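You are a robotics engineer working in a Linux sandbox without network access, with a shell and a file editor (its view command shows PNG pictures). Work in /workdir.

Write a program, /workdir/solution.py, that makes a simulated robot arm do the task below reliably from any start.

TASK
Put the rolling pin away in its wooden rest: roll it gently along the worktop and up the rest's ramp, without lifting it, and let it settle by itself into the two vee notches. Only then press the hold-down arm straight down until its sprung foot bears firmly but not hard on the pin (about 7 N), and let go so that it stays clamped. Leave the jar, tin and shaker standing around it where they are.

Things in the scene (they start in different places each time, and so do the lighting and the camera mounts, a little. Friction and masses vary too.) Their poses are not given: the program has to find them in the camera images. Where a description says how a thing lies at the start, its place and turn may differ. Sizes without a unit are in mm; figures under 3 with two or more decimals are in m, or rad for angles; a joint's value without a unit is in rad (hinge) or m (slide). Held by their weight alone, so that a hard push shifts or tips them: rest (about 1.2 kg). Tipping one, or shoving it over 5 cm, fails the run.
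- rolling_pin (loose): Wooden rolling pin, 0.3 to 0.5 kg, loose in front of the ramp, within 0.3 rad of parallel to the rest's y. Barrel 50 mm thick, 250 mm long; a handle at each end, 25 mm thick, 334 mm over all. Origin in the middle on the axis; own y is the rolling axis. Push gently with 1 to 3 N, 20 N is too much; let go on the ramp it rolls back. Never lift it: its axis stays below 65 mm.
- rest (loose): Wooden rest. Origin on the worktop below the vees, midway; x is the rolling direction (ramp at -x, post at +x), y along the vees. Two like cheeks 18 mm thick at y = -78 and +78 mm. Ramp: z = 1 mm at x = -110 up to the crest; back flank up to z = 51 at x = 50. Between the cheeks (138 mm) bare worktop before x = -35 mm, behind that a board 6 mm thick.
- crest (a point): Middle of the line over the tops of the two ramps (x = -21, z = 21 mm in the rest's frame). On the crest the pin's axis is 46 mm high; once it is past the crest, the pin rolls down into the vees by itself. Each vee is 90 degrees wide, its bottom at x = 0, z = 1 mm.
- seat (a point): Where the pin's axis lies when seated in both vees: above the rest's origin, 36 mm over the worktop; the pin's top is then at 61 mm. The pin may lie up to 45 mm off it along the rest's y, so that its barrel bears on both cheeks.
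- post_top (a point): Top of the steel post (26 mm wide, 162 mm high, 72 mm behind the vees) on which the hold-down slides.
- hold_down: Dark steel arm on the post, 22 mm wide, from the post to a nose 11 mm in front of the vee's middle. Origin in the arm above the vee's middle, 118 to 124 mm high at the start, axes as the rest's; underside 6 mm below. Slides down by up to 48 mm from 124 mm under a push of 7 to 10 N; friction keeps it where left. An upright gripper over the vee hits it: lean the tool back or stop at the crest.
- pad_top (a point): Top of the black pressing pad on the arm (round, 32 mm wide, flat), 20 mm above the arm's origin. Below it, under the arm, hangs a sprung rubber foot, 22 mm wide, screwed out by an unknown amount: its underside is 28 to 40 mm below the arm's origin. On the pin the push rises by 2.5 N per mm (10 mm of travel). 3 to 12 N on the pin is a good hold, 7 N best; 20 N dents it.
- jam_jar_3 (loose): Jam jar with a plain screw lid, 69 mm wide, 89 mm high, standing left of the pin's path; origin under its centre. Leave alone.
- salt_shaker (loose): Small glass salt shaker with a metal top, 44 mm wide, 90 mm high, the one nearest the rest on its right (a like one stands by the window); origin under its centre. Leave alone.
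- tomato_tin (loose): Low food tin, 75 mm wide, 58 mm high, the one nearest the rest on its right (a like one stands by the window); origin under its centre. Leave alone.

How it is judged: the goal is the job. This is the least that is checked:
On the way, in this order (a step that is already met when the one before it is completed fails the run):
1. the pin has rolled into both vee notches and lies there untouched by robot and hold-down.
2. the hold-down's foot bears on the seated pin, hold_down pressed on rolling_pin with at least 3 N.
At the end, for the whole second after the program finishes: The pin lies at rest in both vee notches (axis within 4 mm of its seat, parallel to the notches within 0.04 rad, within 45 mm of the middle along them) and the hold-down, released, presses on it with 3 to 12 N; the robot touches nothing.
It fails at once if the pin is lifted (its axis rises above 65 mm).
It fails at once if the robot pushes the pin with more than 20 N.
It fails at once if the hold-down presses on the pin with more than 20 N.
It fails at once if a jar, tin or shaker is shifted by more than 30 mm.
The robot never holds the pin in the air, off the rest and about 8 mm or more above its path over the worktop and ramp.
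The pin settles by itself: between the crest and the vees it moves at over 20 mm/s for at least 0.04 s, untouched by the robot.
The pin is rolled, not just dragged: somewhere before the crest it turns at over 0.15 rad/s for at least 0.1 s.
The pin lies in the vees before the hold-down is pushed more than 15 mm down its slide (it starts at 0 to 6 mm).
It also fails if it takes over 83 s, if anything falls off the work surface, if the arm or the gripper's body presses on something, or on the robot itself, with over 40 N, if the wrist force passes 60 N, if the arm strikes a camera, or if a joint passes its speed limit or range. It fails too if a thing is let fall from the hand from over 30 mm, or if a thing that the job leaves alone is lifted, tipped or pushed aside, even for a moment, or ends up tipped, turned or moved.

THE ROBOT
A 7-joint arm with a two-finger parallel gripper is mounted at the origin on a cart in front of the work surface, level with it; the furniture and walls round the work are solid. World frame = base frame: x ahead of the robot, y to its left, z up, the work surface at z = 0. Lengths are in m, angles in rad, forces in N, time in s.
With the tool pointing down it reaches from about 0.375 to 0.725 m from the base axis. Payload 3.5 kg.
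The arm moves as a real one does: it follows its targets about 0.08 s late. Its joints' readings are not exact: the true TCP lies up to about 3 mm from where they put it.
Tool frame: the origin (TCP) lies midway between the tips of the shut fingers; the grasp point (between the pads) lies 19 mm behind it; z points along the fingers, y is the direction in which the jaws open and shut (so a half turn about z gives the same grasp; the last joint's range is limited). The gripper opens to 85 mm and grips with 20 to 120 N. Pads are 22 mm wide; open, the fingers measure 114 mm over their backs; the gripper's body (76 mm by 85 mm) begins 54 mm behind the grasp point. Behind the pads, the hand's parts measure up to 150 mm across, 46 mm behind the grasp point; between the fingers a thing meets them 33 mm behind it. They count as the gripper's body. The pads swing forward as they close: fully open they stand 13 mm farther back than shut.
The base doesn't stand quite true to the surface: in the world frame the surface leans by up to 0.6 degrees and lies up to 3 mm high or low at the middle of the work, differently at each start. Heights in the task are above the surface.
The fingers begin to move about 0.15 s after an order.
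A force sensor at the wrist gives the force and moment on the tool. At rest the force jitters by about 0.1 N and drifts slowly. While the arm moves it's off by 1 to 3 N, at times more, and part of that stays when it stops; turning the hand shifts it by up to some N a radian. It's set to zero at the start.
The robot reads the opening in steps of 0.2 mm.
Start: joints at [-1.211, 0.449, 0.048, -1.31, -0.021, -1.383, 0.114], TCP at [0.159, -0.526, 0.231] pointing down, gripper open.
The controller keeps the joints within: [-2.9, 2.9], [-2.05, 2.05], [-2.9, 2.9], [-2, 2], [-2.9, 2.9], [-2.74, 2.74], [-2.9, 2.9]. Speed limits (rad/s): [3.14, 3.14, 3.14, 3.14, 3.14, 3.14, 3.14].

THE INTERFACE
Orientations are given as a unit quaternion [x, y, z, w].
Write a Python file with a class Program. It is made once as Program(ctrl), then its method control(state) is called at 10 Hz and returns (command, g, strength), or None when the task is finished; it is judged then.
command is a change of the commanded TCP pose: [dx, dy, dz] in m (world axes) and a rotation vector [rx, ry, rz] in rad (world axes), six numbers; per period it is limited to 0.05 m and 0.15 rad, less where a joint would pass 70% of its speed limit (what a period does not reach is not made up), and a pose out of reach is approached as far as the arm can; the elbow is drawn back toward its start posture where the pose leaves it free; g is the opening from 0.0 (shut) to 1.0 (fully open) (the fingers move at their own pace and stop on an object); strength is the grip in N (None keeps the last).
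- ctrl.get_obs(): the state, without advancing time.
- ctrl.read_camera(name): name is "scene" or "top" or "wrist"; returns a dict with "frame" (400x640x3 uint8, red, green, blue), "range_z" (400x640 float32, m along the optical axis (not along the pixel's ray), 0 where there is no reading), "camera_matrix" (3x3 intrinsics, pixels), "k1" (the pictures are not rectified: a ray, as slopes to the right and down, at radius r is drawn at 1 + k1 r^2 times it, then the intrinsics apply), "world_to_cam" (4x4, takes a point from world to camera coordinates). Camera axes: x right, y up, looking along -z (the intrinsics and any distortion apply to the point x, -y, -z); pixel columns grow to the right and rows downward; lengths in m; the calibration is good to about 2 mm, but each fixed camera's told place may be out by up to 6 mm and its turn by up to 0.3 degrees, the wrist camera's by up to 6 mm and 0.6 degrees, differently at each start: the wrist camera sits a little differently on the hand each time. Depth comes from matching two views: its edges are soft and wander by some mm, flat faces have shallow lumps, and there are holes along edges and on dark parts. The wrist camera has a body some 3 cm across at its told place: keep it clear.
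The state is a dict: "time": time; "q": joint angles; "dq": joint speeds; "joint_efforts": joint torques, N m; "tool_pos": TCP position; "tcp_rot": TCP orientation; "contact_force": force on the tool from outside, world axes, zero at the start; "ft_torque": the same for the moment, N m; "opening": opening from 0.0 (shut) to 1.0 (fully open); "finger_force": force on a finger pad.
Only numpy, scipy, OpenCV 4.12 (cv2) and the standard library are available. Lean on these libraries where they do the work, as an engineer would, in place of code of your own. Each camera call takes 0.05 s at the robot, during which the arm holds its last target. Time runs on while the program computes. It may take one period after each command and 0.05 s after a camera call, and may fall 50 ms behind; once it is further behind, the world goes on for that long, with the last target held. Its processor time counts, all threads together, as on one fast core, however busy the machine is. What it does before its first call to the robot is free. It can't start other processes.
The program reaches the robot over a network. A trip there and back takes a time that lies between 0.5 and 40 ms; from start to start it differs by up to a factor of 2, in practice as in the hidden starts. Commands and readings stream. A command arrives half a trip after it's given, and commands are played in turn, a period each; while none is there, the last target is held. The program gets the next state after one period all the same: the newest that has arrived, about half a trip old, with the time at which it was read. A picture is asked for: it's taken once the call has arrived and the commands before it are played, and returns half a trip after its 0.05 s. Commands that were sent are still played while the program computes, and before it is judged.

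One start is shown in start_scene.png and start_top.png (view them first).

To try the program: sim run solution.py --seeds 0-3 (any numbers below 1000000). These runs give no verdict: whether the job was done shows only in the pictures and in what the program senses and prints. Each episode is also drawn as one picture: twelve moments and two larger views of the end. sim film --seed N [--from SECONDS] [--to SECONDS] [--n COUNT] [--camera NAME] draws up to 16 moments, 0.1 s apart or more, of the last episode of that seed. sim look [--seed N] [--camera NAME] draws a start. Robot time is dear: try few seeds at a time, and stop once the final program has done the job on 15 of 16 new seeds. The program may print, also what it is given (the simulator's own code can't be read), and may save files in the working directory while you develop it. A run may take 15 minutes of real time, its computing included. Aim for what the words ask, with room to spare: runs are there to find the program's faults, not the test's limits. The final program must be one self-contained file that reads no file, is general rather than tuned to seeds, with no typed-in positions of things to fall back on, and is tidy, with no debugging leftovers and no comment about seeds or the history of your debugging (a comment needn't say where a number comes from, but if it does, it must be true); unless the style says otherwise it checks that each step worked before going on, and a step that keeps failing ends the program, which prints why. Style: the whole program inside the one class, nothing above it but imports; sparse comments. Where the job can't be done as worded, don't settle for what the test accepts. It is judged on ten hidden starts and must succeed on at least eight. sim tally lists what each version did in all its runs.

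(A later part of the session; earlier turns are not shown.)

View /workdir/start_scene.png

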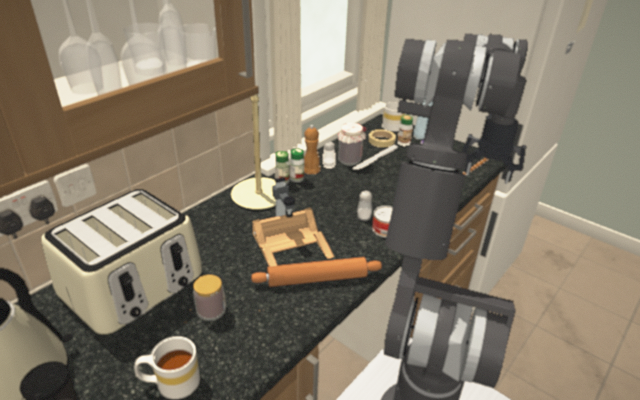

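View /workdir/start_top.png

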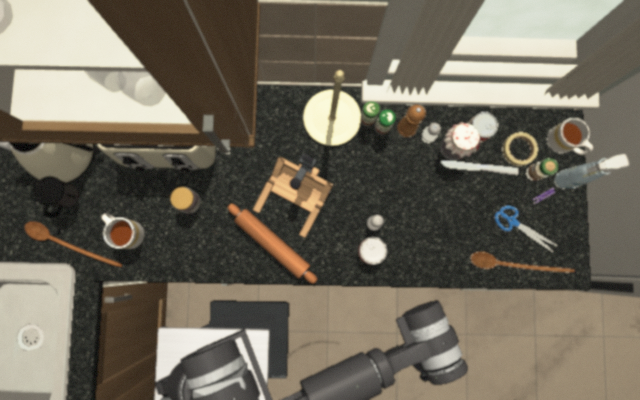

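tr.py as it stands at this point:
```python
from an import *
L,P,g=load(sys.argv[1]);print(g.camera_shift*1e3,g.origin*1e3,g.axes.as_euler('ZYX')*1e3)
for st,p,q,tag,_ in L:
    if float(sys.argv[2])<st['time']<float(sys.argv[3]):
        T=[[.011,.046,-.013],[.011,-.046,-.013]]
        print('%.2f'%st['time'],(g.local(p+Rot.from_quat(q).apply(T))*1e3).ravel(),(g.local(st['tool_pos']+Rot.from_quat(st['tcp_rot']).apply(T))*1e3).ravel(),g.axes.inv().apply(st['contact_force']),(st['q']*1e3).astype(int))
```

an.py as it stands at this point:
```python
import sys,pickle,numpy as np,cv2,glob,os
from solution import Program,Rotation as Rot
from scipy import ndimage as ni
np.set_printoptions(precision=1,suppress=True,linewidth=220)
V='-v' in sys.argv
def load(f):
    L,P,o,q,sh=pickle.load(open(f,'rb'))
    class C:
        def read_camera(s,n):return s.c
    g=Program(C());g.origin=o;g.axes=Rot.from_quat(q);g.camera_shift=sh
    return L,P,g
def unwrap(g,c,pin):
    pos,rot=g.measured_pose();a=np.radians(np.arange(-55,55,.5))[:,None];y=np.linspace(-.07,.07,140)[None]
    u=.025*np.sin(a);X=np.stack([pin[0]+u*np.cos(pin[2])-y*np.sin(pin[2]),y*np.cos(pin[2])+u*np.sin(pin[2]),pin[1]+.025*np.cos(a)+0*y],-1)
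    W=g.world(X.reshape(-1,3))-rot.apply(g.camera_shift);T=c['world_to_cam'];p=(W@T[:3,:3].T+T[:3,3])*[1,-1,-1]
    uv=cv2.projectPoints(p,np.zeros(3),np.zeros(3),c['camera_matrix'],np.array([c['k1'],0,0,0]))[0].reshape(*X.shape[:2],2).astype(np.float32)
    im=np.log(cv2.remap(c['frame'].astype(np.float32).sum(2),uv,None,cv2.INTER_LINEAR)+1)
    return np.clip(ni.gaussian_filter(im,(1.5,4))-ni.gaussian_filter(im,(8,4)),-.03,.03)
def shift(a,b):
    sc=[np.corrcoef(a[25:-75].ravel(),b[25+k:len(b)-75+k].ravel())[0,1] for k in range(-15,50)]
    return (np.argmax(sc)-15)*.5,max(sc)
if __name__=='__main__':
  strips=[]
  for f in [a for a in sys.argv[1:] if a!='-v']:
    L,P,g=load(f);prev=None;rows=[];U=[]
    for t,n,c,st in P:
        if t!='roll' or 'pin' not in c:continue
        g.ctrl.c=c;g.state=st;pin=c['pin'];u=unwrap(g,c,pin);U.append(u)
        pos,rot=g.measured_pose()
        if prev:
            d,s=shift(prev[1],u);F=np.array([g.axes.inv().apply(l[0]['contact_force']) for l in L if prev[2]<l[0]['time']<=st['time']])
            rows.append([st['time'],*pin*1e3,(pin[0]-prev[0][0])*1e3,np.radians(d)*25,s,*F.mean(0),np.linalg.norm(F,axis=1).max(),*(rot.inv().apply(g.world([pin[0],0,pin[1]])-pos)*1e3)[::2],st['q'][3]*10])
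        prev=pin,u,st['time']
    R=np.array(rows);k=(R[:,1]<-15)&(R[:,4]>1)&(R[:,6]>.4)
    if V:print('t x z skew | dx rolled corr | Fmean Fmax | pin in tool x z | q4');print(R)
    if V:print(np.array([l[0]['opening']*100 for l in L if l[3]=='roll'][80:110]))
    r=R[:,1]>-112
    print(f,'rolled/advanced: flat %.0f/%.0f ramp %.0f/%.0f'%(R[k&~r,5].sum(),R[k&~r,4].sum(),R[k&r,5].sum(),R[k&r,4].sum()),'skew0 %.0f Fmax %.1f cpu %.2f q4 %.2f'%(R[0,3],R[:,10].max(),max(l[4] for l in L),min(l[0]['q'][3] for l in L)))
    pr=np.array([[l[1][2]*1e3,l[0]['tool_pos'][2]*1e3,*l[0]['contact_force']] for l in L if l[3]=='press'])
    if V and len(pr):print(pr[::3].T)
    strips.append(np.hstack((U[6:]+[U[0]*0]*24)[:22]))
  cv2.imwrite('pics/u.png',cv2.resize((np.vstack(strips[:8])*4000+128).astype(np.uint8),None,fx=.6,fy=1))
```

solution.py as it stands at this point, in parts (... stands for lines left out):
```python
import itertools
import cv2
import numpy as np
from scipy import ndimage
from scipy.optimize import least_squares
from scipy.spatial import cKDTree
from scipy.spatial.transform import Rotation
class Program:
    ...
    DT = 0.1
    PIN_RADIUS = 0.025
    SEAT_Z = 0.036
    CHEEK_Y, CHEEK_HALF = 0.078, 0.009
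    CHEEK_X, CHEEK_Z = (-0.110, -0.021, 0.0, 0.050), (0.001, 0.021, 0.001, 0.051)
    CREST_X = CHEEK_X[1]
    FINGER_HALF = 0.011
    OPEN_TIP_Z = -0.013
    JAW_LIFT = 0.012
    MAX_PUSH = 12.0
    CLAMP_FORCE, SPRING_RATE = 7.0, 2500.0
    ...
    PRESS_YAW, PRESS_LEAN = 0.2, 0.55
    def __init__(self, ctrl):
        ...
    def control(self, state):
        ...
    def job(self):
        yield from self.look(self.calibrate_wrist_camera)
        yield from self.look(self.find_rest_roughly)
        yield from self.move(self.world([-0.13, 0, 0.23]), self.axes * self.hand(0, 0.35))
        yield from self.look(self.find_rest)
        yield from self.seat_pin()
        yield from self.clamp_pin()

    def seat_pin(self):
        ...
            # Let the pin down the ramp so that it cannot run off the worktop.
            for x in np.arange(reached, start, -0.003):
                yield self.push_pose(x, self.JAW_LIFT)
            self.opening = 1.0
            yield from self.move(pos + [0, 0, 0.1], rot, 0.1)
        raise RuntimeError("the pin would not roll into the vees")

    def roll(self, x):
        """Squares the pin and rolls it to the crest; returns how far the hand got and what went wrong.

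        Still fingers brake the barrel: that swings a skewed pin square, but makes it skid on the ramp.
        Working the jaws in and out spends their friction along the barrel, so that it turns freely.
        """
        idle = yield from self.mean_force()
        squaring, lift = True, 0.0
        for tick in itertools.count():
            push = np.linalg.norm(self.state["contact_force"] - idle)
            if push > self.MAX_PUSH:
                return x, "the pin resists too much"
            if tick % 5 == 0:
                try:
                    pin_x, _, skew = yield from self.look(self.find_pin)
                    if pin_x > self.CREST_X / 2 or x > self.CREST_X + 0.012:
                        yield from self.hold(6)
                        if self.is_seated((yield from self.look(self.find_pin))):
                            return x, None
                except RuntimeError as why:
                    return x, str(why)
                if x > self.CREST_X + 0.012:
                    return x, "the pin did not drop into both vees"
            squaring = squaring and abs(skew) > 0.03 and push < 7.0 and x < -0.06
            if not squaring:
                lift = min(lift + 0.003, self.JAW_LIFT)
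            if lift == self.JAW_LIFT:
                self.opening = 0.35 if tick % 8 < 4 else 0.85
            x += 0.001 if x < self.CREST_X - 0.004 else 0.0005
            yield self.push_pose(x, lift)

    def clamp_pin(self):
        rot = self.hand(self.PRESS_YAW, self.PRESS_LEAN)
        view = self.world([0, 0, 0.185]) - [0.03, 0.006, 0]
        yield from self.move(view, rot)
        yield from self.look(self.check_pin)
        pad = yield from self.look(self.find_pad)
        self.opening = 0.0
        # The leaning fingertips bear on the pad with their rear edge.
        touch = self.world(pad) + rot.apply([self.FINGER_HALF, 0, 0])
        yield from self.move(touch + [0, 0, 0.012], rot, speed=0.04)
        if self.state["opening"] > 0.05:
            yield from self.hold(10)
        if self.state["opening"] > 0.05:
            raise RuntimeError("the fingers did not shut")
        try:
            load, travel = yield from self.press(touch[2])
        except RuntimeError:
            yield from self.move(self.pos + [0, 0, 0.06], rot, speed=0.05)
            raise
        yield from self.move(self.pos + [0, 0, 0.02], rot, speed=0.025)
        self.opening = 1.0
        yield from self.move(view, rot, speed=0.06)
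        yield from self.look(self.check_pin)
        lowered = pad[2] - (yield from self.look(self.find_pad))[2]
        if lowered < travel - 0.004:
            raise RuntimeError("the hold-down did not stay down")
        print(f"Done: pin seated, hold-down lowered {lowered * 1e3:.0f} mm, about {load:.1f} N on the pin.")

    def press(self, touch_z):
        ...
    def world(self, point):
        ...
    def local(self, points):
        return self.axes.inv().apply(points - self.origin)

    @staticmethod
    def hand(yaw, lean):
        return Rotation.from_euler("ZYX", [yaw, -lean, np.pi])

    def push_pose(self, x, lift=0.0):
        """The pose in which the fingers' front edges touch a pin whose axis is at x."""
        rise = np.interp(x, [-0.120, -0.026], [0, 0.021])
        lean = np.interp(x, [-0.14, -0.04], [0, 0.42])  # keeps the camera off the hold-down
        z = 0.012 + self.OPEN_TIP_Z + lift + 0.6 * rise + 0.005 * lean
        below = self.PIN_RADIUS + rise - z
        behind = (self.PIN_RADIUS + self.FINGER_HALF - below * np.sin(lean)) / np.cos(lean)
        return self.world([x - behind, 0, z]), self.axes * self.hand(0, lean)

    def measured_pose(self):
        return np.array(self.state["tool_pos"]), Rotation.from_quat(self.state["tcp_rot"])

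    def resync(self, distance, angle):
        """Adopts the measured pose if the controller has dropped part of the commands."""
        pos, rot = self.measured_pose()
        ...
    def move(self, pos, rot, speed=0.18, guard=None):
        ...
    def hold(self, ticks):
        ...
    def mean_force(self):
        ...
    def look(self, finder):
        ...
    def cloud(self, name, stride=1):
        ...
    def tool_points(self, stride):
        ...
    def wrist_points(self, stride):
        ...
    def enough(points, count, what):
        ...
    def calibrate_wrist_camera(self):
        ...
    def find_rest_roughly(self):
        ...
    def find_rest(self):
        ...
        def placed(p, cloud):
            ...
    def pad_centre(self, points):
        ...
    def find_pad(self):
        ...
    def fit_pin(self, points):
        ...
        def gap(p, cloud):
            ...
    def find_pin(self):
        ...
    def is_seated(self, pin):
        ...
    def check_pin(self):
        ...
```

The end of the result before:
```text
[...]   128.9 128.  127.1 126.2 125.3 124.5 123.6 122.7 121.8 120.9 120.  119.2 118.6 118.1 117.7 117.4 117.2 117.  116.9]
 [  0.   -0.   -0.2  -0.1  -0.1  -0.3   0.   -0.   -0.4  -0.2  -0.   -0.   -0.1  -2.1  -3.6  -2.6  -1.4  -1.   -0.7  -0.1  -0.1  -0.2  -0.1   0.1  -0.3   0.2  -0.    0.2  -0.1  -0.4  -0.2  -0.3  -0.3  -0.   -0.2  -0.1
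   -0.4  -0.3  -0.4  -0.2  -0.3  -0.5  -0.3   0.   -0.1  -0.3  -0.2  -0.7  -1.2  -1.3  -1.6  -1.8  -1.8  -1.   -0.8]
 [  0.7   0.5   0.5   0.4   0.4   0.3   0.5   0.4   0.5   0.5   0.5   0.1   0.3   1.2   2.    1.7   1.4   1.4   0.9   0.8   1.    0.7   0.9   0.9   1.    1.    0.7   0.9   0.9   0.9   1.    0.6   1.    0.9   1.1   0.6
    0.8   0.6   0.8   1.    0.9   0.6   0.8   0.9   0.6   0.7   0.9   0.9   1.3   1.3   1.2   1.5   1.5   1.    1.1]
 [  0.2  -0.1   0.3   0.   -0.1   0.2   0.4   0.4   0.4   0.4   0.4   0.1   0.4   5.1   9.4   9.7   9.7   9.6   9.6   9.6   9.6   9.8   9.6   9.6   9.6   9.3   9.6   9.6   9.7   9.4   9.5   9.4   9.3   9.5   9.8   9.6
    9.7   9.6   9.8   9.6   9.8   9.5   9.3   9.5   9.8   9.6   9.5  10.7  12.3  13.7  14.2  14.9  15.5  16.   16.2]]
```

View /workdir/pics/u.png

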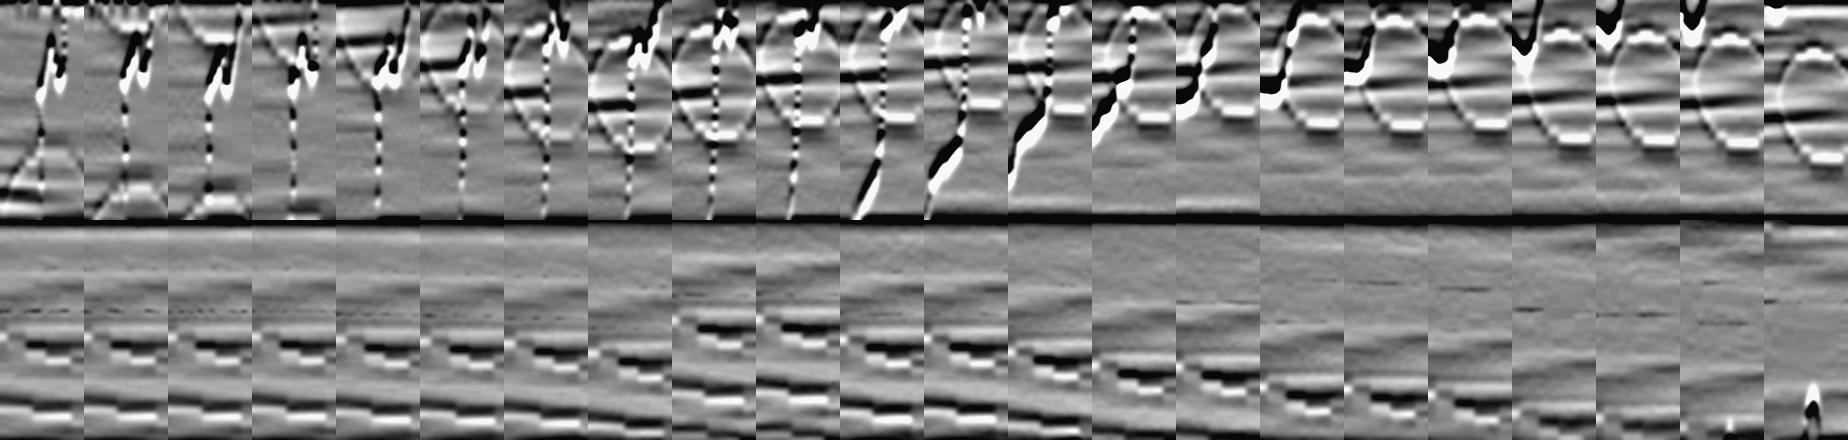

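```bash
cd /workdir; cp solution.py flutter.py; python3 - <<'E'
def between(a,b,new):
    global s
    i=s.index(a);j=s.index(b,i);s=s[:i]+new+s[j:]
def rep(a,b):
    global s
    assert s.count(a)==1,a;s=s.replace(a,b)
tail=open('dbg_tail.py').read()
s=open('solution.py').read()
rep("        yield from self.clamp_pin()\n","")
base=s
rep("self.opening = 0.35 if tick % 8 < 4 else 0.85","self.opening = 0.0 if self.state['opening']>0.3 else 0.65")
open('A.py','w').write(s+tail.replace("'r_%d","'a_%d"))
s=base
between("    def roll(self","    def clamp_pin",'''    def roll(self, x):
        idle = yield from self.mean_force()
        rock, side = 0.0, 1
        while x < self.CREST_X + 0.01:
            target = min(x + 0.009, max(x, self.CREST_X - 0.002) + 0.004)
            swing = side * 0.11 - rock
            for phase in np.linspace(0, np.pi, 10 + 1)[1:]:
                share = (1 - np.cos(phase)) / 2
                lead = side * 0.012 * np.sin(phase)
                yield self.push_pose(x + (target - x) * share, rock + swing * share, lead)
                if np.linalg.norm(self.state["contact_force"] - idle) > self.MAX_PUSH:
                    return x, "the pin resists too much"
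            x, rock, side = target, rock + swing, -side
            pin = yield from self.look(self.find_pin)
            if pin[0] > self.CREST_X / 2:
                yield from self.hold(6)
                if self.is_seated((yield from self.look(self.find_pin))):
                    return x, None
        return x, "the pin did not drop into both vees"

''')
between("    def push_pose","    def measured_pose",'''    def push_pose(self, x, rock=0.0, lead=0.0):
        axis = self.world([x, 0, np.interp(x, [-0.120, -0.026], [0.025, 0.046])])
        lean = np.interp(x, [-0.125, -0.035], [0.0, 0.42])
        rot = self.axes * self.hand(0, lean) * Rotation.from_euler("ZX", [lead, rock])
        return axis - rot.apply([self.PIN_RADIUS + self.FINGER_HALF, 0, self.OPEN_TIP_Z - 0.005]), rot

''')
open('B.py','w').write(s+tail.replace("'r_%d","'b_%d"))
s=open('an.py').read()
rep("np.linspace(-.07,.07,140)","np.linspace(-.09,.09,140)")
rep("    return np.clip(ni.gaussian_filter(im,(1.5,4))-ni.gaussian_filter(im,(8,4)),-.03,.03)","    e=ni.binary_dilation(ni.gaussian_gradient_magnitude(im,1.)>.035,np.ones((29,11)))\n    return np.clip(ni.gaussian_filter(im,(1.5,2))-ni.gaussian_filter(im,(6,2)),-.012,.012)*~e*2")
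rep("    if V:print(np.array([l[0]['opening']","    if 0:print(np.array([l[0]['opening']")
open('an.py','w').write(s)
E
sim run A.py --seeds 2; sim run B.py --seeds 1-2; python3 an.py -v data/a_* data/b_*; python3 an.py data/r_*;python3 an.py data/a_* data/b_* >/dev/null
```

View /workdir/pics/u.png

```text
seed 2: ran (30.6 s)
  peaks (forces smoothed over 0.04 s; joint_speed as a share of its limit): {'wrist_N': 3.57, 'joint_speed': 0.2}
  printed:
    resync 2.6  [-4.5 -0.9 -0.3]
    pad [ -2.9  -2.9 139.9]
    pin [-168.8   24.6  -28.4] ends [-137.8  101.8]
    roll end 27.2 (np.float64(-0.01826871061299165), None)
    a_551_325
seed 2 drawn, picture: /workdir/pics/film_35_2.png
1 run
seed 1: ran (29.36 s)
  peaks (forces smoothed over 0.04 s; joint_speed as a share of its limit): {'wrist_N': 3.15, 'joint_speed': 0.23}
  printed:
    pad [  8.9  -4.4 142. ]
    pin [-149.5   24.7 -307.8] ends [-82.9 112.5]
    roll end 25.9 (-0.019, None)
    b_573_253
seed 2: ran (31.41 s)
  peaks (forces smoothed over 0.04 s; joint_speed as a share of its limit): {'wrist_N': 5.26, 'joint_speed': 0.24}
  printed:
    resync 2.6  [-4.5 -0.9 -0.3]
    pad [ -2.9  -2.9 139.9]
    pin [-168.8   24.6  -28.4] ends [-137.8  101.8]
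    roll end 27.9 (np.float64(-0.016268710612991785), None)
    b_551_325
seed 1 drawn, picture: /workdir/pics/film_37_1.png
seed 2 drawn, picture: /workdir/pics/film_37_2.png
2 run
t x z skew | dx rolled corr | Fmean Fmax | pin in tool x z | q4
[[   7.4 -167.7   24.1  -28.5    0.     0.     0.9    0.2   -0.     0.1    1.1   45.6  -13.1  -19.6]
 [   8.  -167.8   24.1  -27.5   -0.1    0.     1.    -0.1   -0.2   -0.2    0.5   40.3  -11.9  -19.4]
 [   8.5 -166.9   24.2  -28.6    0.9    0.9    0.9   -0.1    0.1    0.1    0.3   36.7  -12.4  -19.3]
 [   9.1 -161.3   24.2  -27.9    5.6    5.5    0.9   -0.1   -0.    -0.     0.6   37.   -12.3  -19.1]
 [   9.7 -156.    24.2  -28.1    5.3    5.2    0.9   -0.1   -0.3    0.1    1.6   37.2  -12.4  -18.9]
 [  10.3 -151.6   24.3  -27.9    4.4    4.4    0.9    0.    -0.1   -0.1    0.4   36.6  -12.5  -18.8]
 [  10.8 -146.    24.2  -29.1    5.7    5.5    0.8   -0.2    0.1   -0.1    0.8   37.2  -12.4  -18.6]
 [  11.4 -141.9   24.3  -28.9    4.1    3.9    0.7   -0.3   -0.1   -0.     0.6   36.4  -12.5  -18.5]
 [  12.  -136.4   24.3  -28.1    5.5    5.2    0.8   -0.     0.1    0.2    0.6   36.9  -12.2  -18.4]
 [  12.6 -131.8   24.2  -28.3    4.6    4.4    0.9    0.    -0.1   -0.1    0.5   36.7  -12.2  -18.5]
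 [  13.2 -126.8   24.2  -27.2    5.     4.8    0.9   -0.1    0.1    0.1    0.8   36.4  -10.5  -18.5]
 [  13.8 -121.4   24.3  -28.     5.4    5.5    0.9   -0.1    0.    -0.1    0.5   36.7   -9.6  -18.5]
 [  14.3 -116.6   24.5  -28.     4.8    4.8    0.8   -0.4    0.5   -0.1    1.5   36.7   -8.9  -18.6]
 [  14.9 -111.8   25.3  -32.8    4.8    0.4    0.7   -1.6   -0.8    0.3    2.7   36.2   -8.   -18.6]
 [  15.5 -106.8   26.3  -21.8    4.9    0.4    0.9   -1.9   -0.1    0.6    3.3   36.4   -7.6  -18.7]
 [  16.1 -101.6   27.6   -8.6    5.2    0.     0.8   -1.6    1.     0.3    3.3   36.1   -7.3  -18.7]
 [  16.6  -96.6   28.6   -7.6    5.     3.3    0.9   -2.2   -0.1    0.8    3.6   36.1   -6.8  -18.7]
 [  17.2  -92.2   29.6   -8.2    4.5    3.5    0.9   -1.6    0.3    0.2    3.4   36.2   -6.5  -18.8]
 [  17.8  -86.3   30.9   -2.2    5.9    4.6    0.8   -1.6    0.     0.2    2.7   36.1   -5.7  -18.8]
 [  18.4  -81.    32.1  -27.8    5.2   -0.7    0.8   -1.6   -0.6    0.5    3.5   36.1   -4.9  -18.8]
 [  19.   -77.    33.    -1.7    4.1    2.2    0.8   -1.8    1.4    0.2    4.    36.2   -5.4  -18.9]
 [  19.6  -71.3   34.3   -9.4    5.6    4.1    0.8   -1.8    0.     0.1    2.8   36.    -4.9  -18.9]
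 [  20.1  -66.3   35.3   10.7    5.     0.4    0.9   -1.9    0.8    0.3    3.3   36.2   -4.6  -18.9]
 [  20.7  -62.    36.3   -7.1    4.3    1.7    0.9   -1.7    0.2    0.2    3.7   35.9   -4.3  -19. ]
 [  21.3  -56.3   37.5  -10.2    5.7    5.5    0.9   -1.7    0.6    0.1    2.6   35.9   -3.8  -19. ]
 [  21.9  -51.3   38.7   -8.8    5.     3.7    1.    -2.2   -0.3    0.5    3.7   36.    -3.5  -19. ]
 [  22.4  -47.    39.6   -8.9    4.3    3.7    1.    -1.6    0.1    0.4    3.3   35.8   -3.3  -19. ]
 [  23.   -41.3   40.9   -9.8    5.7    5.2    1.    -1.6    0.3    0.2    2.5   35.7   -2.8  -19. ]
 [  23.6  -37.1   41.8   -7.6    4.2    3.1    0.9   -2.3   -0.1    0.6    3.9   36.2   -3.1  -19. ]
 [  24.2  -31.9   43.    -7.7    5.2    4.4    0.9   -1.6    0.     0.4    3.3   35.9   -3.3  -18.8]
 [  24.8  -26.2   44.2  -11.5    5.7    5.2    0.7   -1.5    0.1    0.     2.8   35.9   -3.5  -18.7]
 [  25.4  -21.8   44.8   -7.1    4.4    3.9    0.9   -1.2    0.2   -0.2    3.    35.8   -3.9  -18.5]
 [  25.9  -18.7   44.7   -7.     3.1    2.8    0.9   -0.4   -0.     0.1    0.9   36.5   -3.6  -18.4]
 [  26.5    1.    35.6    1.4   19.7   -2.8    0.2   -0.1   -0.1    0.1    0.4   48.6   11.7  -18.4]
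 [  27.2    1.    35.6    2.3   -0.     0.     1.    -0.1   -0.4    0.     0.5   48.1   11.5  -18.3]]
data/a_551_325.pkl rolled/advanced: flat 49/50 ramp 58/98 skew0 -29 Fmax 4.0 cpu 0.14 q4 -1.98
t x z skew | dx rolled corr | Fmean Fmax | pin in tool x z | q4
[[   8.9 -161.6   24.4  -28.8    6.2    6.1    0.7    0.    -0.3    0.1    1.2   37.2  -16.4  -19.1]
 [   9.9 -156.1   24.1  -11.8    5.5    1.3    0.7   -0.6    0.1    0.8    2.4   36.1  -17.   -18.9]
 [  11.  -143.5   24.4  -13.5   12.5    6.1    0.3   -0.    -0.2   -0.1    1.    36.6  -15.5  -18.6]
 [  12.1 -136.9   24.1  -12.7    6.7    6.5    0.6    0.     0.3    0.     0.8   35.9  -16.9  -18.3]
 [  13.2 -125.7   24.4  -13.    11.2   10.7    0.8    0.    -0.1    0.     1.1   37.3  -15.6  -18. ]
 [  14.3 -117.2   24.1  -11.5    8.5    8.5    0.7    0.1    0.2   -0.1    0.7   37.6  -16.1  -18. ]
 [  15.3 -111.2   25.6  -12.1    6.     6.3    0.7   -0.6   -0.1   -0.2    1.5   35.1  -15.   -18.1]
 [  16.4 -100.4   27.6   -5.7   10.8   -3.1    0.1   -3.4    0.5    2.3    6.    35.4  -15.7  -18.3]
 [  17.5  -93.    29.7   -6.2    7.4    6.5    0.7   -1.1   -0.5    0.     3.    35.3  -15.3  -18.3]
 [  18.6  -82.2   31.6   -7.3   10.8    7.9    0.2   -3.1    0.4    1.5    4.8   35.4  -15.8  -18.5]
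 [  19.7  -74.7   33.7   -7.8    7.5    6.5    0.7   -0.9   -0.6   -0.2    2.2   35.4  -15.3  -18.4]
 [  20.8  -64.    35.6   -8.2   10.7    8.7    0.2   -3.     0.6    1.1    4.3   35.4  -15.8  -18.7]
 [  21.8  -56.7   37.8   -7.9    7.3    6.5    0.7   -1.    -0.5   -0.2    2.2   35.3  -15.4  -18.5]
 [  22.9  -45.8   39.6   -7.    10.9   -1.3    0.2   -2.7    0.5    1.1    3.6   35.4  -15.8  -18.9]
 [  24.   -38.5   41.8  -10.     7.3    6.5    0.9   -0.8   -0.5   -0.1    1.9   35.4  -15.5  -18.5]
 [  25.1  -27.    43.6   -5.6   11.5    5.2    0.1   -2.7    0.5    0.5    3.6   35.2  -15.4  -18.9]
 [  26.1  -18.4   45.1   -7.     8.6    8.1    0.9   -0.4   -0.4   -0.4    2.    36.5  -14.9  -18. ]
 [  27.2    0.8   35.1    3.9   19.2   -2.6    0.3   -0.1    0.    -0.1    1.2   45.1   -1.1  -18.4]
 [  27.9    0.8   35.2    4.3   -0.     0.     1.    -0.    -0.1    0.1    0.5   47.    -1.1  -18.4]]
data/b_551_325.pkl rolled/advanced: flat 33/38 ramp 41/44 skew0 -29 Fmax 6.0 cpu 0.12 q4 -1.97
t x z skew | dx rolled corr | Fmean Fmax | pin in tool x z | q4
[[   8.1 -143.4   24.7 -310.7    4.7    4.6    0.9   -0.2    0.3    0.2    1.3   52.2  -16.9  -19.5]
 [   9.2 -139.3   24.6 -255.4    4.2   -3.3    0.8   -0.9    0.6    0.7    2.3   49.9  -16.8  -18.7]
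 [  10.3 -129.2   25.8 -246.7   10.1    9.2    0.9   -0.5    0.1    0.2    1.6   48.4  -18.1  -19. ]
 [  11.3 -127.5   24.6 -138.1    1.7    3.3    0.2   -1.1    0.5    0.7    2.8   43.   -16.7  -18.2]
 [  12.4 -117.8   25.9 -121.5    9.7    8.7    0.9   -0.6   -0.     0.1    1.8   41.8  -18.2  -18.5]
 [  13.5 -116.8   24.6   -9.9    1.     2.     0.2   -0.9    0.7    1.1    3.    36.3  -16.8  -18.1]
 [  14.5 -105.7   27.2    2.4   11.1    9.2    0.9   -1.6   -0.3    0.5    3.    35.3  -14.8  -18.7]
 [  15.6  -99.6   28.4   -1.3    6.1    5.9    0.7   -1.1    1.2    0.2    2.7   35.6  -17.   -18.3]
 [  16.7  -87.1   31.4    0.1   12.5    9.2    0.7   -2.5   -0.2    0.8    3.3   35.3  -14.7  -18.8]
 [  17.7  -81.9   32.3   -0.8    5.2    5.     0.8   -0.8    1.1   -0.2    2.6   35.7  -17.4  -18.5]
 [  18.8  -68.5   35.6   -1.7   13.5    9.8    0.9   -2.    -0.1    0.7    3.1   35.3  -14.5  -18.9]
 [  19.9  -64.4   36.2   -2.1    4.1    4.1    0.8   -0.7    0.7   -0.2    2.4   35.7  -17.6  -18.7]
 [  20.9  -49.9   39.7   -0.4   14.4   10.3    0.8   -1.8   -0.3    0.4    3.    35.2  -14.5  -19. ]
 [  22.   -46.5   40.    -1.9    3.5    3.3    0.9   -1.2    0.9   -0.1    2.8   35.7  -17.6  -18.9]
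 [  23.1  -33.3   43.3    2.    13.1    8.7    0.8   -1.5   -0.1    0.6    2.7   35.5  -15.2  -19. ]
 [  24.1  -26.4   44.4    2.2    6.9    7.2    0.9   -0.9    1.2   -0.3    2.4   35.5  -16.7  -18.6]
 [  25.2    0.8   36.3   -0.8   27.3   -3.3    0.1    0.     0.3   -0.1    1.3   49.3    0.7  -18.6]
 [  25.9    0.9   36.3   -1.6    0.     0.     0.9    0.1    0.7    0.1    1.    51.3   -0.4  -18.6]]
data/b_573_253.pkl rolled/advanced: flat 19/29 ramp 73/90 skew0 -311 Fmax 3.3 cpu 0.16 q4 -1.98
data/r_551_325.pkl rolled/advanced: flat 49/51 ramp 9/94 skew0 -29 Fmax 5.3 cpu 0.17 q4 -1.98
data/r_573_253.pkl rolled/advanced: flat 4/33 ramp 38/86 skew0 -311 Fmax 4.6 cpu 0.17 q4 -1.98
```

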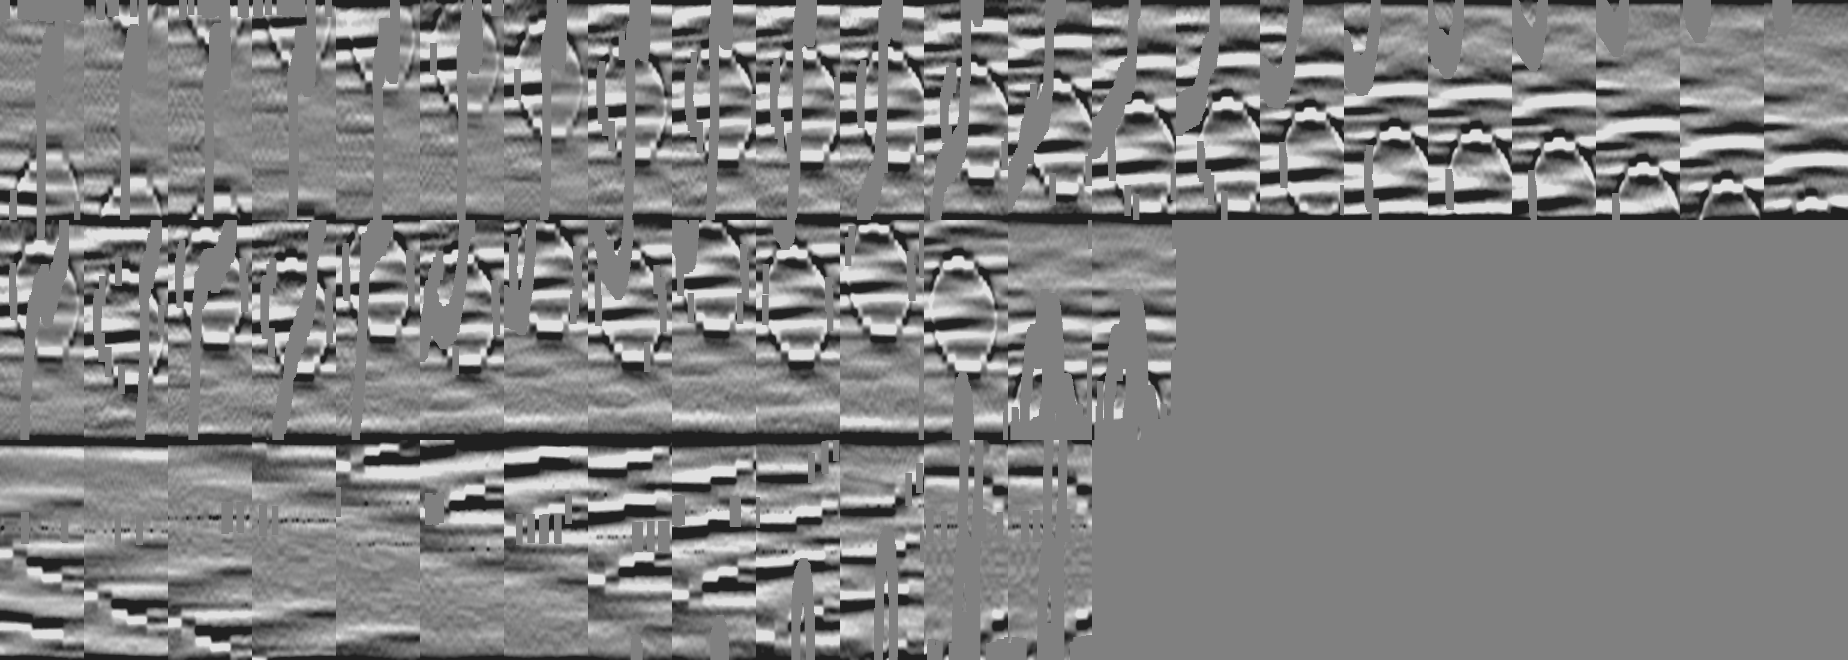

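```bash
cd /workdir; python3 tr.py data/b_551_325.pkl 17.4 19.8; python3 - <<'E'
def rep(a,b):
    global s
    assert s.count(a)==1,a;s=s.replace(a,b)
s=open('B.py').read()
rep("side * 0.012 * np.sin(phase)","side * 0.04 * min(1, 2 * np.sin(phase))")
rep("x + 0.009","x + 0.008");rep("side * 0.11","side * 0.12")
rep("[self.PIN_RADIUS + self.FINGER_HALF, 0, self.OPEN","[self.PIN_RADIUS + self.FINGER_HALF + 0.03 * abs(lead), 0, self.OPEN")
open('B.py','w').write(s)
E
sim run B.py --seeds 1-2; python3 an.py -v data/b_*;python3 tr.py data/b_551_325.pkl 17.4 19.8
```

```text
[ 4.7 -1.2 -2.7] [ 551.7 -325.3    3.7] [-570.7    0.7    5. ]
17.42 [-117.   -46.3   27.5 -115.5   45.2   17.5] [-117.4  -42.3   27.3 -117.2   49.4   19.6] [-0.8  0.3 -0.6] [ -215   595  -172 -1829   -23  -592   232]
17.52 [-116.9  -46.2   27.2 -115.1   45.3   17.8] [-116.8  -42.5   27.9 -116.4   49.    18.8] [-2.1  1.6  1. ] [ -195   602  -188 -1827   -35  -591   252]
17.69 [-116.3  -46.1   26.6 -114.4   45.5   18.6] [-116.3  -43.9   28.2 -115.1   47.6   18.5] [-2.2  2.1  0.7] [ -188   606  -195 -1825   -40  -591   264]
17.79 [-115.2  -46.    25.5 -113.4   45.8   19.8] [-116.1  -45.6   27.5 -114.5   45.9   18.2] [-2.5  1.   0.8] [ -196   606  -192 -1825   -35  -589   260]
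17.89 [-113.8  -45.9   24.3 -112.2   46.1   21.3] [-115.1  -46.    26.5 -113.1   45.7   18.8] [-3.7 -0.2  2.4] [ -217   602  -178 -1825   -21  -585   245]
17.99 [-112.1  -45.7   22.9 -111.    46.3   23. ] [-113.8  -46.    25.7 -111.8   45.8   20.3] [-4.  -0.1  2.7] [ -250   591  -155 -1829     0  -578   214]
18.09 [-110.3  -45.5   21.5 -109.8   46.4   24.7] [-112.4  -46.1   24.4 -110.6   45.8   21.8] [-3.4  0.3  1.7] [ -291   580  -126 -1833    26  -570   175]
18.19 [-108.7  -45.3   20.3 -108.9   46.5   26.3] [-110.7  -46.2   23.1 -109.4   45.8   23.5] [-2.7  0.   2. ] [ -338   569   -92 -1838    56  -562   128]
18.29 [-107.3  -45.2   19.3 -108.2   46.4   27.5] [-109.   -46.4   21.7 -108.3   45.6   25.1] [-3.6  0.4  2.1] [ -386   559   -58 -1842    87  -556    79]
18.39 [-106.3  -45.1   18.7 -107.8   46.4   28.2] [-107.4  -46.7   20.5 -107.2   45.1   26.7] [-2.9 -0.2  1.2] [ -431   552   -26 -1845   117  -552    32]
18.49 [-105.9  -45.2   18.5 -107.8   46.3   28.4] [-106.   -47.6   19.6 -106.3   44.1   27.8] [-2.8  1.4  0.8] [ -468   547     0 -1847   141  -550    -6]
18.59 [-105.5  -45.3   18.8 -107.7   46.2   28.2] [-105.1  -48.3   19.2 -105.9   43.2   28.6] [-3.4 -0.6  1. ] [ -491   544    14 -1848   156  -549   -32]
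18.77 [-104.8  -45.5   19.6 -107.1   46.1   27.5] [-104.5  -46.9   19.1 -106.    44.5   29.1] [-1.3 -1.7  0.3] [ -498   542    21 -1849   163  -549   -47]
18.87 [-103.9  -45.8   20.9 -105.9   46.    26.5] [-104.   -45.5   19.9 -105.8   46.    29.3] [-0.6 -0.8 -0.6] [ -487   542    15 -1849   158  -546   -41]
18.97 [-102.7  -46.1   22.4 -104.4   45.9   25.2] [-102.7  -45.3   21.9 -104.7   46.3   29.8] [-0.7 -0.3 -0.6] [ -461   543    -3 -1849   142  -540   -21]
19.07 [-101.6  -46.3   24.1 -102.7   45.7   23.9] [-101.8  -45.2   23.3 -103.7   46.7   29. ] [-1.3 -1.3 -0.7] [ -423   548   -31 -1849   118  -531    12]
19.17 [-100.5  -46.4   25.8 -100.8   45.5   22.5] [-100.9  -45.1   24.7 -102.4   46.8   27.6] [-1.  -0.5  0. ] [ -375   556   -67 -1849    89  -520    56]
19.27 [-99.6 -46.5  27.3 -99.1  45.3  21.3] [-100.4  -44.9   25.9 -101.4   47.1   25.8] [-0.1 -0.7 -0.3] [ -321   567  -108 -1849    58  -509   105]
19.37 [-98.9 -46.4  28.5 -97.7  45.2  20.4] [-100.4  -44.4   26.9 -100.8   47.5   23.8] [-0.8 -0.4 -0.7] [ -267   580  -149 -1849    29  -501   155]
19.47 [-98.6 -46.4  29.2 -96.7  45.1  19.8] [-99.8 -42.9  28.2 -99.6  48.9  22.5] [-1.  -0.3  0.3] [ -217   594  -186 -1846     4  -495   201]
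19.57 [-98.6 -46.3  29.4 -96.2  45.2  19.6] [-99.1 -42.6  29.3 -98.2  49.1  21.6] [-0.7 -0.6 -0.6] [ -180   606  -215 -1843   -13  -491   236]
19.67 [-98.5 -46.2  29.2 -95.9  45.3  19.9] [-98.5 -42.7  29.9 -97.1  48.9  20.9] [-1.7  0.5  0.4] [ -158   615  -234 -1840   -24  -490   258]
seed 1: ran (31.5 s)
  peaks (forces smoothed over 0.04 s; joint_speed as a share of its limit): {'wrist_N': 2.53, 'joint_speed': 0.25}
  printed:
    pad [  8.9  -4.4 142. ]
    pin [-149.5   24.7 -307.8] ends [-82.9 112.5]
    roll end 28.0 (-0.019, None)
    b_573_253
seed 2: ran (33.57 s)
  peaks (forces smoothed over 0.04 s; joint_speed as a share of its limit): {'wrist_N': 3.06, 'joint_speed': 0.26}
  printed:
    resync 2.6  [-4.5 -0.9 -0.3]
    pad [ -2.9  -2.9 139.9]
    pin [-168.8   24.6  -28.4] ends [-137.8  101.8]
    roll end 30.1 (np.float64(-0.018268710612991696), None)
    b_551_325
seed 1 drawn, picture: /workdir/pics/film_39_1.png
seed 2 drawn, picture: /workdir/pics/film_39_2.png
2 run
t x z skew | dx rolled corr | Fmean Fmax | pin in tool x z | q4
[[   8.9 -163.8   24.3  -28.5    3.9    3.7    0.7    0.1   -0.2    0.     1.3   37.9  -16.2  -19.2]
 [   9.9 -157.6   24.1  -26.9    6.2    6.3    0.7    0.4    0.1   -0.1    1.2   37.3  -17.1  -19. ]
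 [  11.  -147.8   24.4  -28.9    9.7    9.8    0.7   -0.    -0.3   -0.1    1.5   37.5  -15.1  -18.7]
 [  12.1 -141.6   24.1  -28.3    6.2    6.1    0.7    0.     0.2    0.1    0.8   37.2  -17.2  -18.5]
 [  13.2 -131.8   24.4  -28.4    9.8    9.4    0.8    0.    -0.1    0.     1.    37.4  -14.9  -18.3]
 [  14.3 -125.9   24.   -27.4    5.9    5.7    0.7    0.2    0.2   -0.1    0.8   36.8  -17.1  -18. ]
 [  15.3 -118.    24.4  -28.6    8.     7.9    0.8   -0.5   -0.2    0.     1.4   36.8  -14.8  -18.1]
 [  16.4 -110.5   25.4  -20.4    7.5    6.5    0.6   -1.     0.4    0.5    3.1   35.4  -16.1  -18.2]
 [  17.5 -102.2   27.6   -0.5    8.2    6.5    0.7   -1.2   -0.6    0.2    3.6   35.4  -14.4  -18.2]
 [  18.6  -93.8   29.   -20.9    8.4    4.8    0.8   -0.8    0.6   -0.1    2.5   35.4  -15.9  -18.4]
 [  19.7  -86.    31.2   -6.9    7.9    7.     0.9   -1.    -0.6   -0.2    2.5   35.6  -14.5  -18.3]
 [  20.8  -77.6   32.6  -21.2    8.3    5.9    0.8   -0.8    0.7   -0.2    2.8   35.3  -16.   -18.6]
 [  21.8  -70.    34.9   -7.     7.6    6.8    0.9   -1.1   -0.6   -0.1    2.3   35.6  -14.8  -18.4]
 [  22.9  -61.4   36.2  -20.6    8.6    6.3    0.8   -0.5    0.4   -0.     1.9   35.3  -16.   -18.8]
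 [  24.   -54.    38.4   -8.6    7.4    6.5    0.8   -0.7   -0.5   -0.     2.2   35.8  -15.1  -18.5]
 [  25.1  -45.1   39.7  -20.5    8.9    6.8    0.6   -0.9    0.4   -0.5    2.6   35.5  -16.   -18.9]
 [  26.1  -37.9   42.   -11.3    7.2    6.1    0.6   -0.8   -0.6   -0.5    2.2   36.   -15.3  -18.5]
 [  27.2  -29.1   43.2  -26.1    8.8    7.6    0.9   -0.9    0.4   -0.8    2.2   35.4  -15.9  -18.9]
 [  28.3  -20.5   45.1  -21.4    8.5    7.4    0.9   -0.5   -0.4   -0.2    3.    36.4  -14.8  -18.1]
 [  29.4    0.8   35.1    4.6   21.4    8.9    0.2    0.     0.3    0.1    1.5   47.5   -0.3  -18.5]
 [  30.1    0.8   35.1    5.5   -0.     0.     1.    -0.1   -0.2    0.     0.8   48.3   -0.2  -18.5]]
data/b_551_325.pkl rolled/advanced: flat 49/50 ramp 78/97 skew0 -28 Fmax 3.6 cpu 0.11 q4 -1.97
t x z skew | dx rolled corr | Fmean Fmax | pin in tool x z | q4
[[   8.1 -144.4   24.7 -311.     3.9    3.5    0.9   -0.2    0.3    0.2    1.3   54.2  -16.9  -19.6]
 [   9.2 -141.7   24.6 -289.3    2.6    0.     0.9   -0.4    0.4    0.3    2.6   51.4  -16.7  -18.7]
 [  10.3 -133.    25.5 -261.3    8.7    5.9    0.9   -0.5    0.2    0.2    1.8   49.4  -17.6  -19.1]
 [  11.3 -132.    24.7 -170.8    1.     1.1    0.2   -1.2    0.9    1.2    3.4   44.3  -16.6  -18.3]
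 [  12.4 -122.8   25.6 -151.2    9.2    7.2    0.9   -0.4    0.3    0.1    2.3   43.6  -17.7  -18.7]
 [  13.5 -122.5   24.6  -60.7    0.3    7.9    0.3   -1.     0.8    1.5    3.2   38.3  -17.7  -18. ]
 [  14.5 -112.1   25.8  -37.1   10.5    8.3    0.9   -0.6    0.     0.     1.5   37.6  -15.3  -18.6]
 [  15.6 -109.3   26.3  -16.1    2.8    1.5    1.    -0.7    0.6    0.1    2.4   35.7  -16.6  -18.2]
 [  16.7  -98.2   29.    19.6   11.1    8.1    0.9   -1.1   -0.2   -0.3    2.6   35.   -14.9  -18.8]
 [  17.7  -92.1   30.1    2.5    6.1    5.     0.8   -0.6    1.1   -0.3    2.2   36.2  -16.6  -18.3]
 [  18.8  -82.3   32.5   18.5    9.8    8.3    0.7   -0.7   -0.1   -0.1    2.1   35.1  -15.1  -18.9]
 [  19.9  -76.    33.6    2.4    6.3    5.2    0.8   -0.6    0.7   -0.2    2.1   36.3  -16.7  -18.5]
 [  20.9  -66.5   36.1   17.1    9.5    8.3    0.9   -0.9    0.1   -0.2    2.3   35.1  -15.5  -19. ]
 [  22.   -60.1   37.1    1.1    6.5    5.5    0.7   -0.9    0.8   -0.2    2.1   36.2  -16.8  -18.7]
 [  23.1  -50.5   39.5   16.3    9.5    8.1    0.8   -0.5    0.1    0.1    1.7   35.4  -15.6  -19.1]
 [  24.1  -44.2   40.5   -5.1    6.3    5.     0.9   -1.     0.9   -0.3    2.4   35.9  -16.8  -18.9]
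 [  25.2  -33.9   43.3   11.8   10.3    8.9    0.8   -0.6   -0.    -0.3    1.5   35.8  -15.7  -19. ]
 [  26.3  -27.6   44.1    4.6    6.3    5.9    0.8   -0.3    0.9   -0.5    1.9   36.3  -16.4  -18.6]
 [  27.3    0.9   36.4    0.3   28.5    3.1    0.1   -0.7    0.4    0.2    2.5   50.9    0.2  -18.6]
 [  28.     0.9   36.4   -1.4    0.     0.     1.     0.     0.6    0.3    0.9   51.3   -0.5  -18.5]]
data/b_573_253.pkl rolled/advanced: flat 25/35 ramp 70/84 skew0 -311 Fmax 3.4 cpu 0.12 q4 -1.98
[ 4.7 -1.2 -2.7] [ 551.7 -325.3    3.7] [-570.7    0.7    5. ]
17.42 [-127.2  -46.3   26.9 -126.    45.1   15.9] [-125.   -42.9   28.2 -127.9   48.6   19.4] [-0.3  0.4 -0.2] [ -228   591  -154 -1824   -37  -642   210]
17.52 [-128.8  -45.6   26.4 -125.5   45.8   16.2] [-125.7  -42.7   28.2 -127.    48.8   18.2] [-0.9 -0.5 -0.2] [ -204   599  -171 -1821   -47  -642   245]
17.69 [-129.3  -45.2   25.6 -124.7   46.3   17.1] [-125.9  -42.8   28.2 -124.9   48.6   17.7] [-1.   0.8  0.2] [ -193   606  -181 -1814   -47  -647   272]
17.79 [-128.3  -45.2   24.4 -123.9   46.5   18.4] [-127.4  -43.3   27.4 -124.5   48.1   17.6] [-1.2  1.2  0.4] [ -197   606  -182 -1813   -36  -648   281]
17.89 [-126.9  -45.1   23.  -122.9   46.8   20. ] [-128.1  -44.3   25.5 -124.    47.3   17.3] [-1.5  0.4 -0.4] [ -215   604  -172 -1813   -19  -646   272]
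17.99 [-125.4  -44.9   21.4 -121.8   47.    21.9] [-126.5  -44.3   24.6 -122.3   47.4   18.9] [-1.   0.4  0.1] [ -248   594  -150 -1816     2  -637   241]
18.09 [-123.9  -44.7   19.8 -120.7   47.2   23.7] [-125.2  -44.7   23.2 -121.2   47.2   20.6] [-0.3  0.8 -0.5] [ -290   582  -123 -1822    31  -628   199]
18.19 [-122.5  -44.4   18.4 -119.8   47.2   25.4] [-123.7  -44.9   21.7 -120.    47.    22.4] [ 0.4  0.3 -0.3] [ -337   571   -91 -1827    64  -620   150]
18.29 [-121.4  -44.2   17.3 -119.1   47.3   26.7] [-122.3  -45.    20.1 -119.    46.8   24.2] [-0.5  0.6 -0.2] [ -386   561   -58 -1832    98  -613    99]
18.39 [-119.6  -44.5   16.8 -118.8   46.9   27.5] [-120.9  -45.1   18.8 -118.    46.6   25.8] [-0.2 -0.1 -0.7] [ -430   553   -28 -1835   130  -609    52]
18.49 [-117.5  -45.1   16.8 -119.1   46.3   27.7] [-119.7  -45.4   17.8 -117.3   46.1   27.1] [-0.8  1.  -0.7] [ -467   548    -3 -1837   155  -607    11]
18.59 [-117.   -45.8   17.2 -120.7   45.6   27.2] [-118.1  -46.3   17.1 -116.9   45.    27.7] [-2.2  1.   0.7] [ -494   546    14 -1837   169  -608   -22]
18.77 [-116.2  -46.3   18.  -121.2   45.2   26.3] [-117.5  -47.6   16.5 -118.6   43.7   27.4] [-1.8 -0.4  0.4] [ -511   546    26 -1837   171  -612   -55]
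18.87 [-115.5  -46.5   19.3 -120.1   45.2   25.2] [-116.3  -47.4   17.5 -119.4   44.    27.5] [-0.9 -1.2 -0.2] [ -505   545    25 -1837   160  -613   -64]
18.97 [-114.5  -46.8   21.  -118.7   45.1   23.8] [-114.6  -46.8   19.6 -118.8   44.7   27.8] [-2.4 -0.8  0.1] [ -482   545    11 -1837   141  -608   -52]
19.07 [-113.5  -47.    22.8 -117.1   44.9   22.2] [-112.7  -46.4   22.3 -117.    45.3   28.1] [-1.3 -1.5 -0.4] [ -443   547   -15 -1838   115  -597   -17]
19.17 [-112.5  -47.2   24.6 -115.5   44.7   20.6] [-111.6  -46.    24.1 -115.6   45.9   26.9] [-1.  -0.4 -0. ] [ -394   553   -49 -1839    83  -585    29]
19.27 [-111.6  -47.2   26.3 -114.1   44.4   19.2] [-110.6  -45.7   25.8 -114.1   46.2   25.3] [-0.2 -0.9 -0.3] [ -340   562   -88 -1840    49  -573    81]
19.37 [-110.9  -47.3   27.6 -112.9   44.2   18.1] [-109.8  -45.2   27.4 -112.9   46.7   23.7] [-0.6 -0.3 -0.6] [ -286   574  -127 -1840    15  -564   134]
19.47 [-110.7  -46.9   28.4 -111.1   44.5   17.6] [-109.6  -43.4   28.6 -112.4   48.3   21.9] [-0.8  0.1  0.2] [ -235   586  -162 -1840   -13  -557   180]
19.57 [-111.   -46.3   28.6 -109.    45.1   17.7] [-110.   -43.2   29.2 -112.1   48.3   20.3] [-0.8 -0.  -0.8] [ -198   597  -190 -1839   -34  -553   219]
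19.67 [-112.6  -45.6   28.  -108.4   45.8   18.1] [-109.6  -42.8   29.9 -110.1   48.7   19.8] [-0.5 -0.9 -0. ] [ -172   606  -210 -1834   -43  -553   254]
```

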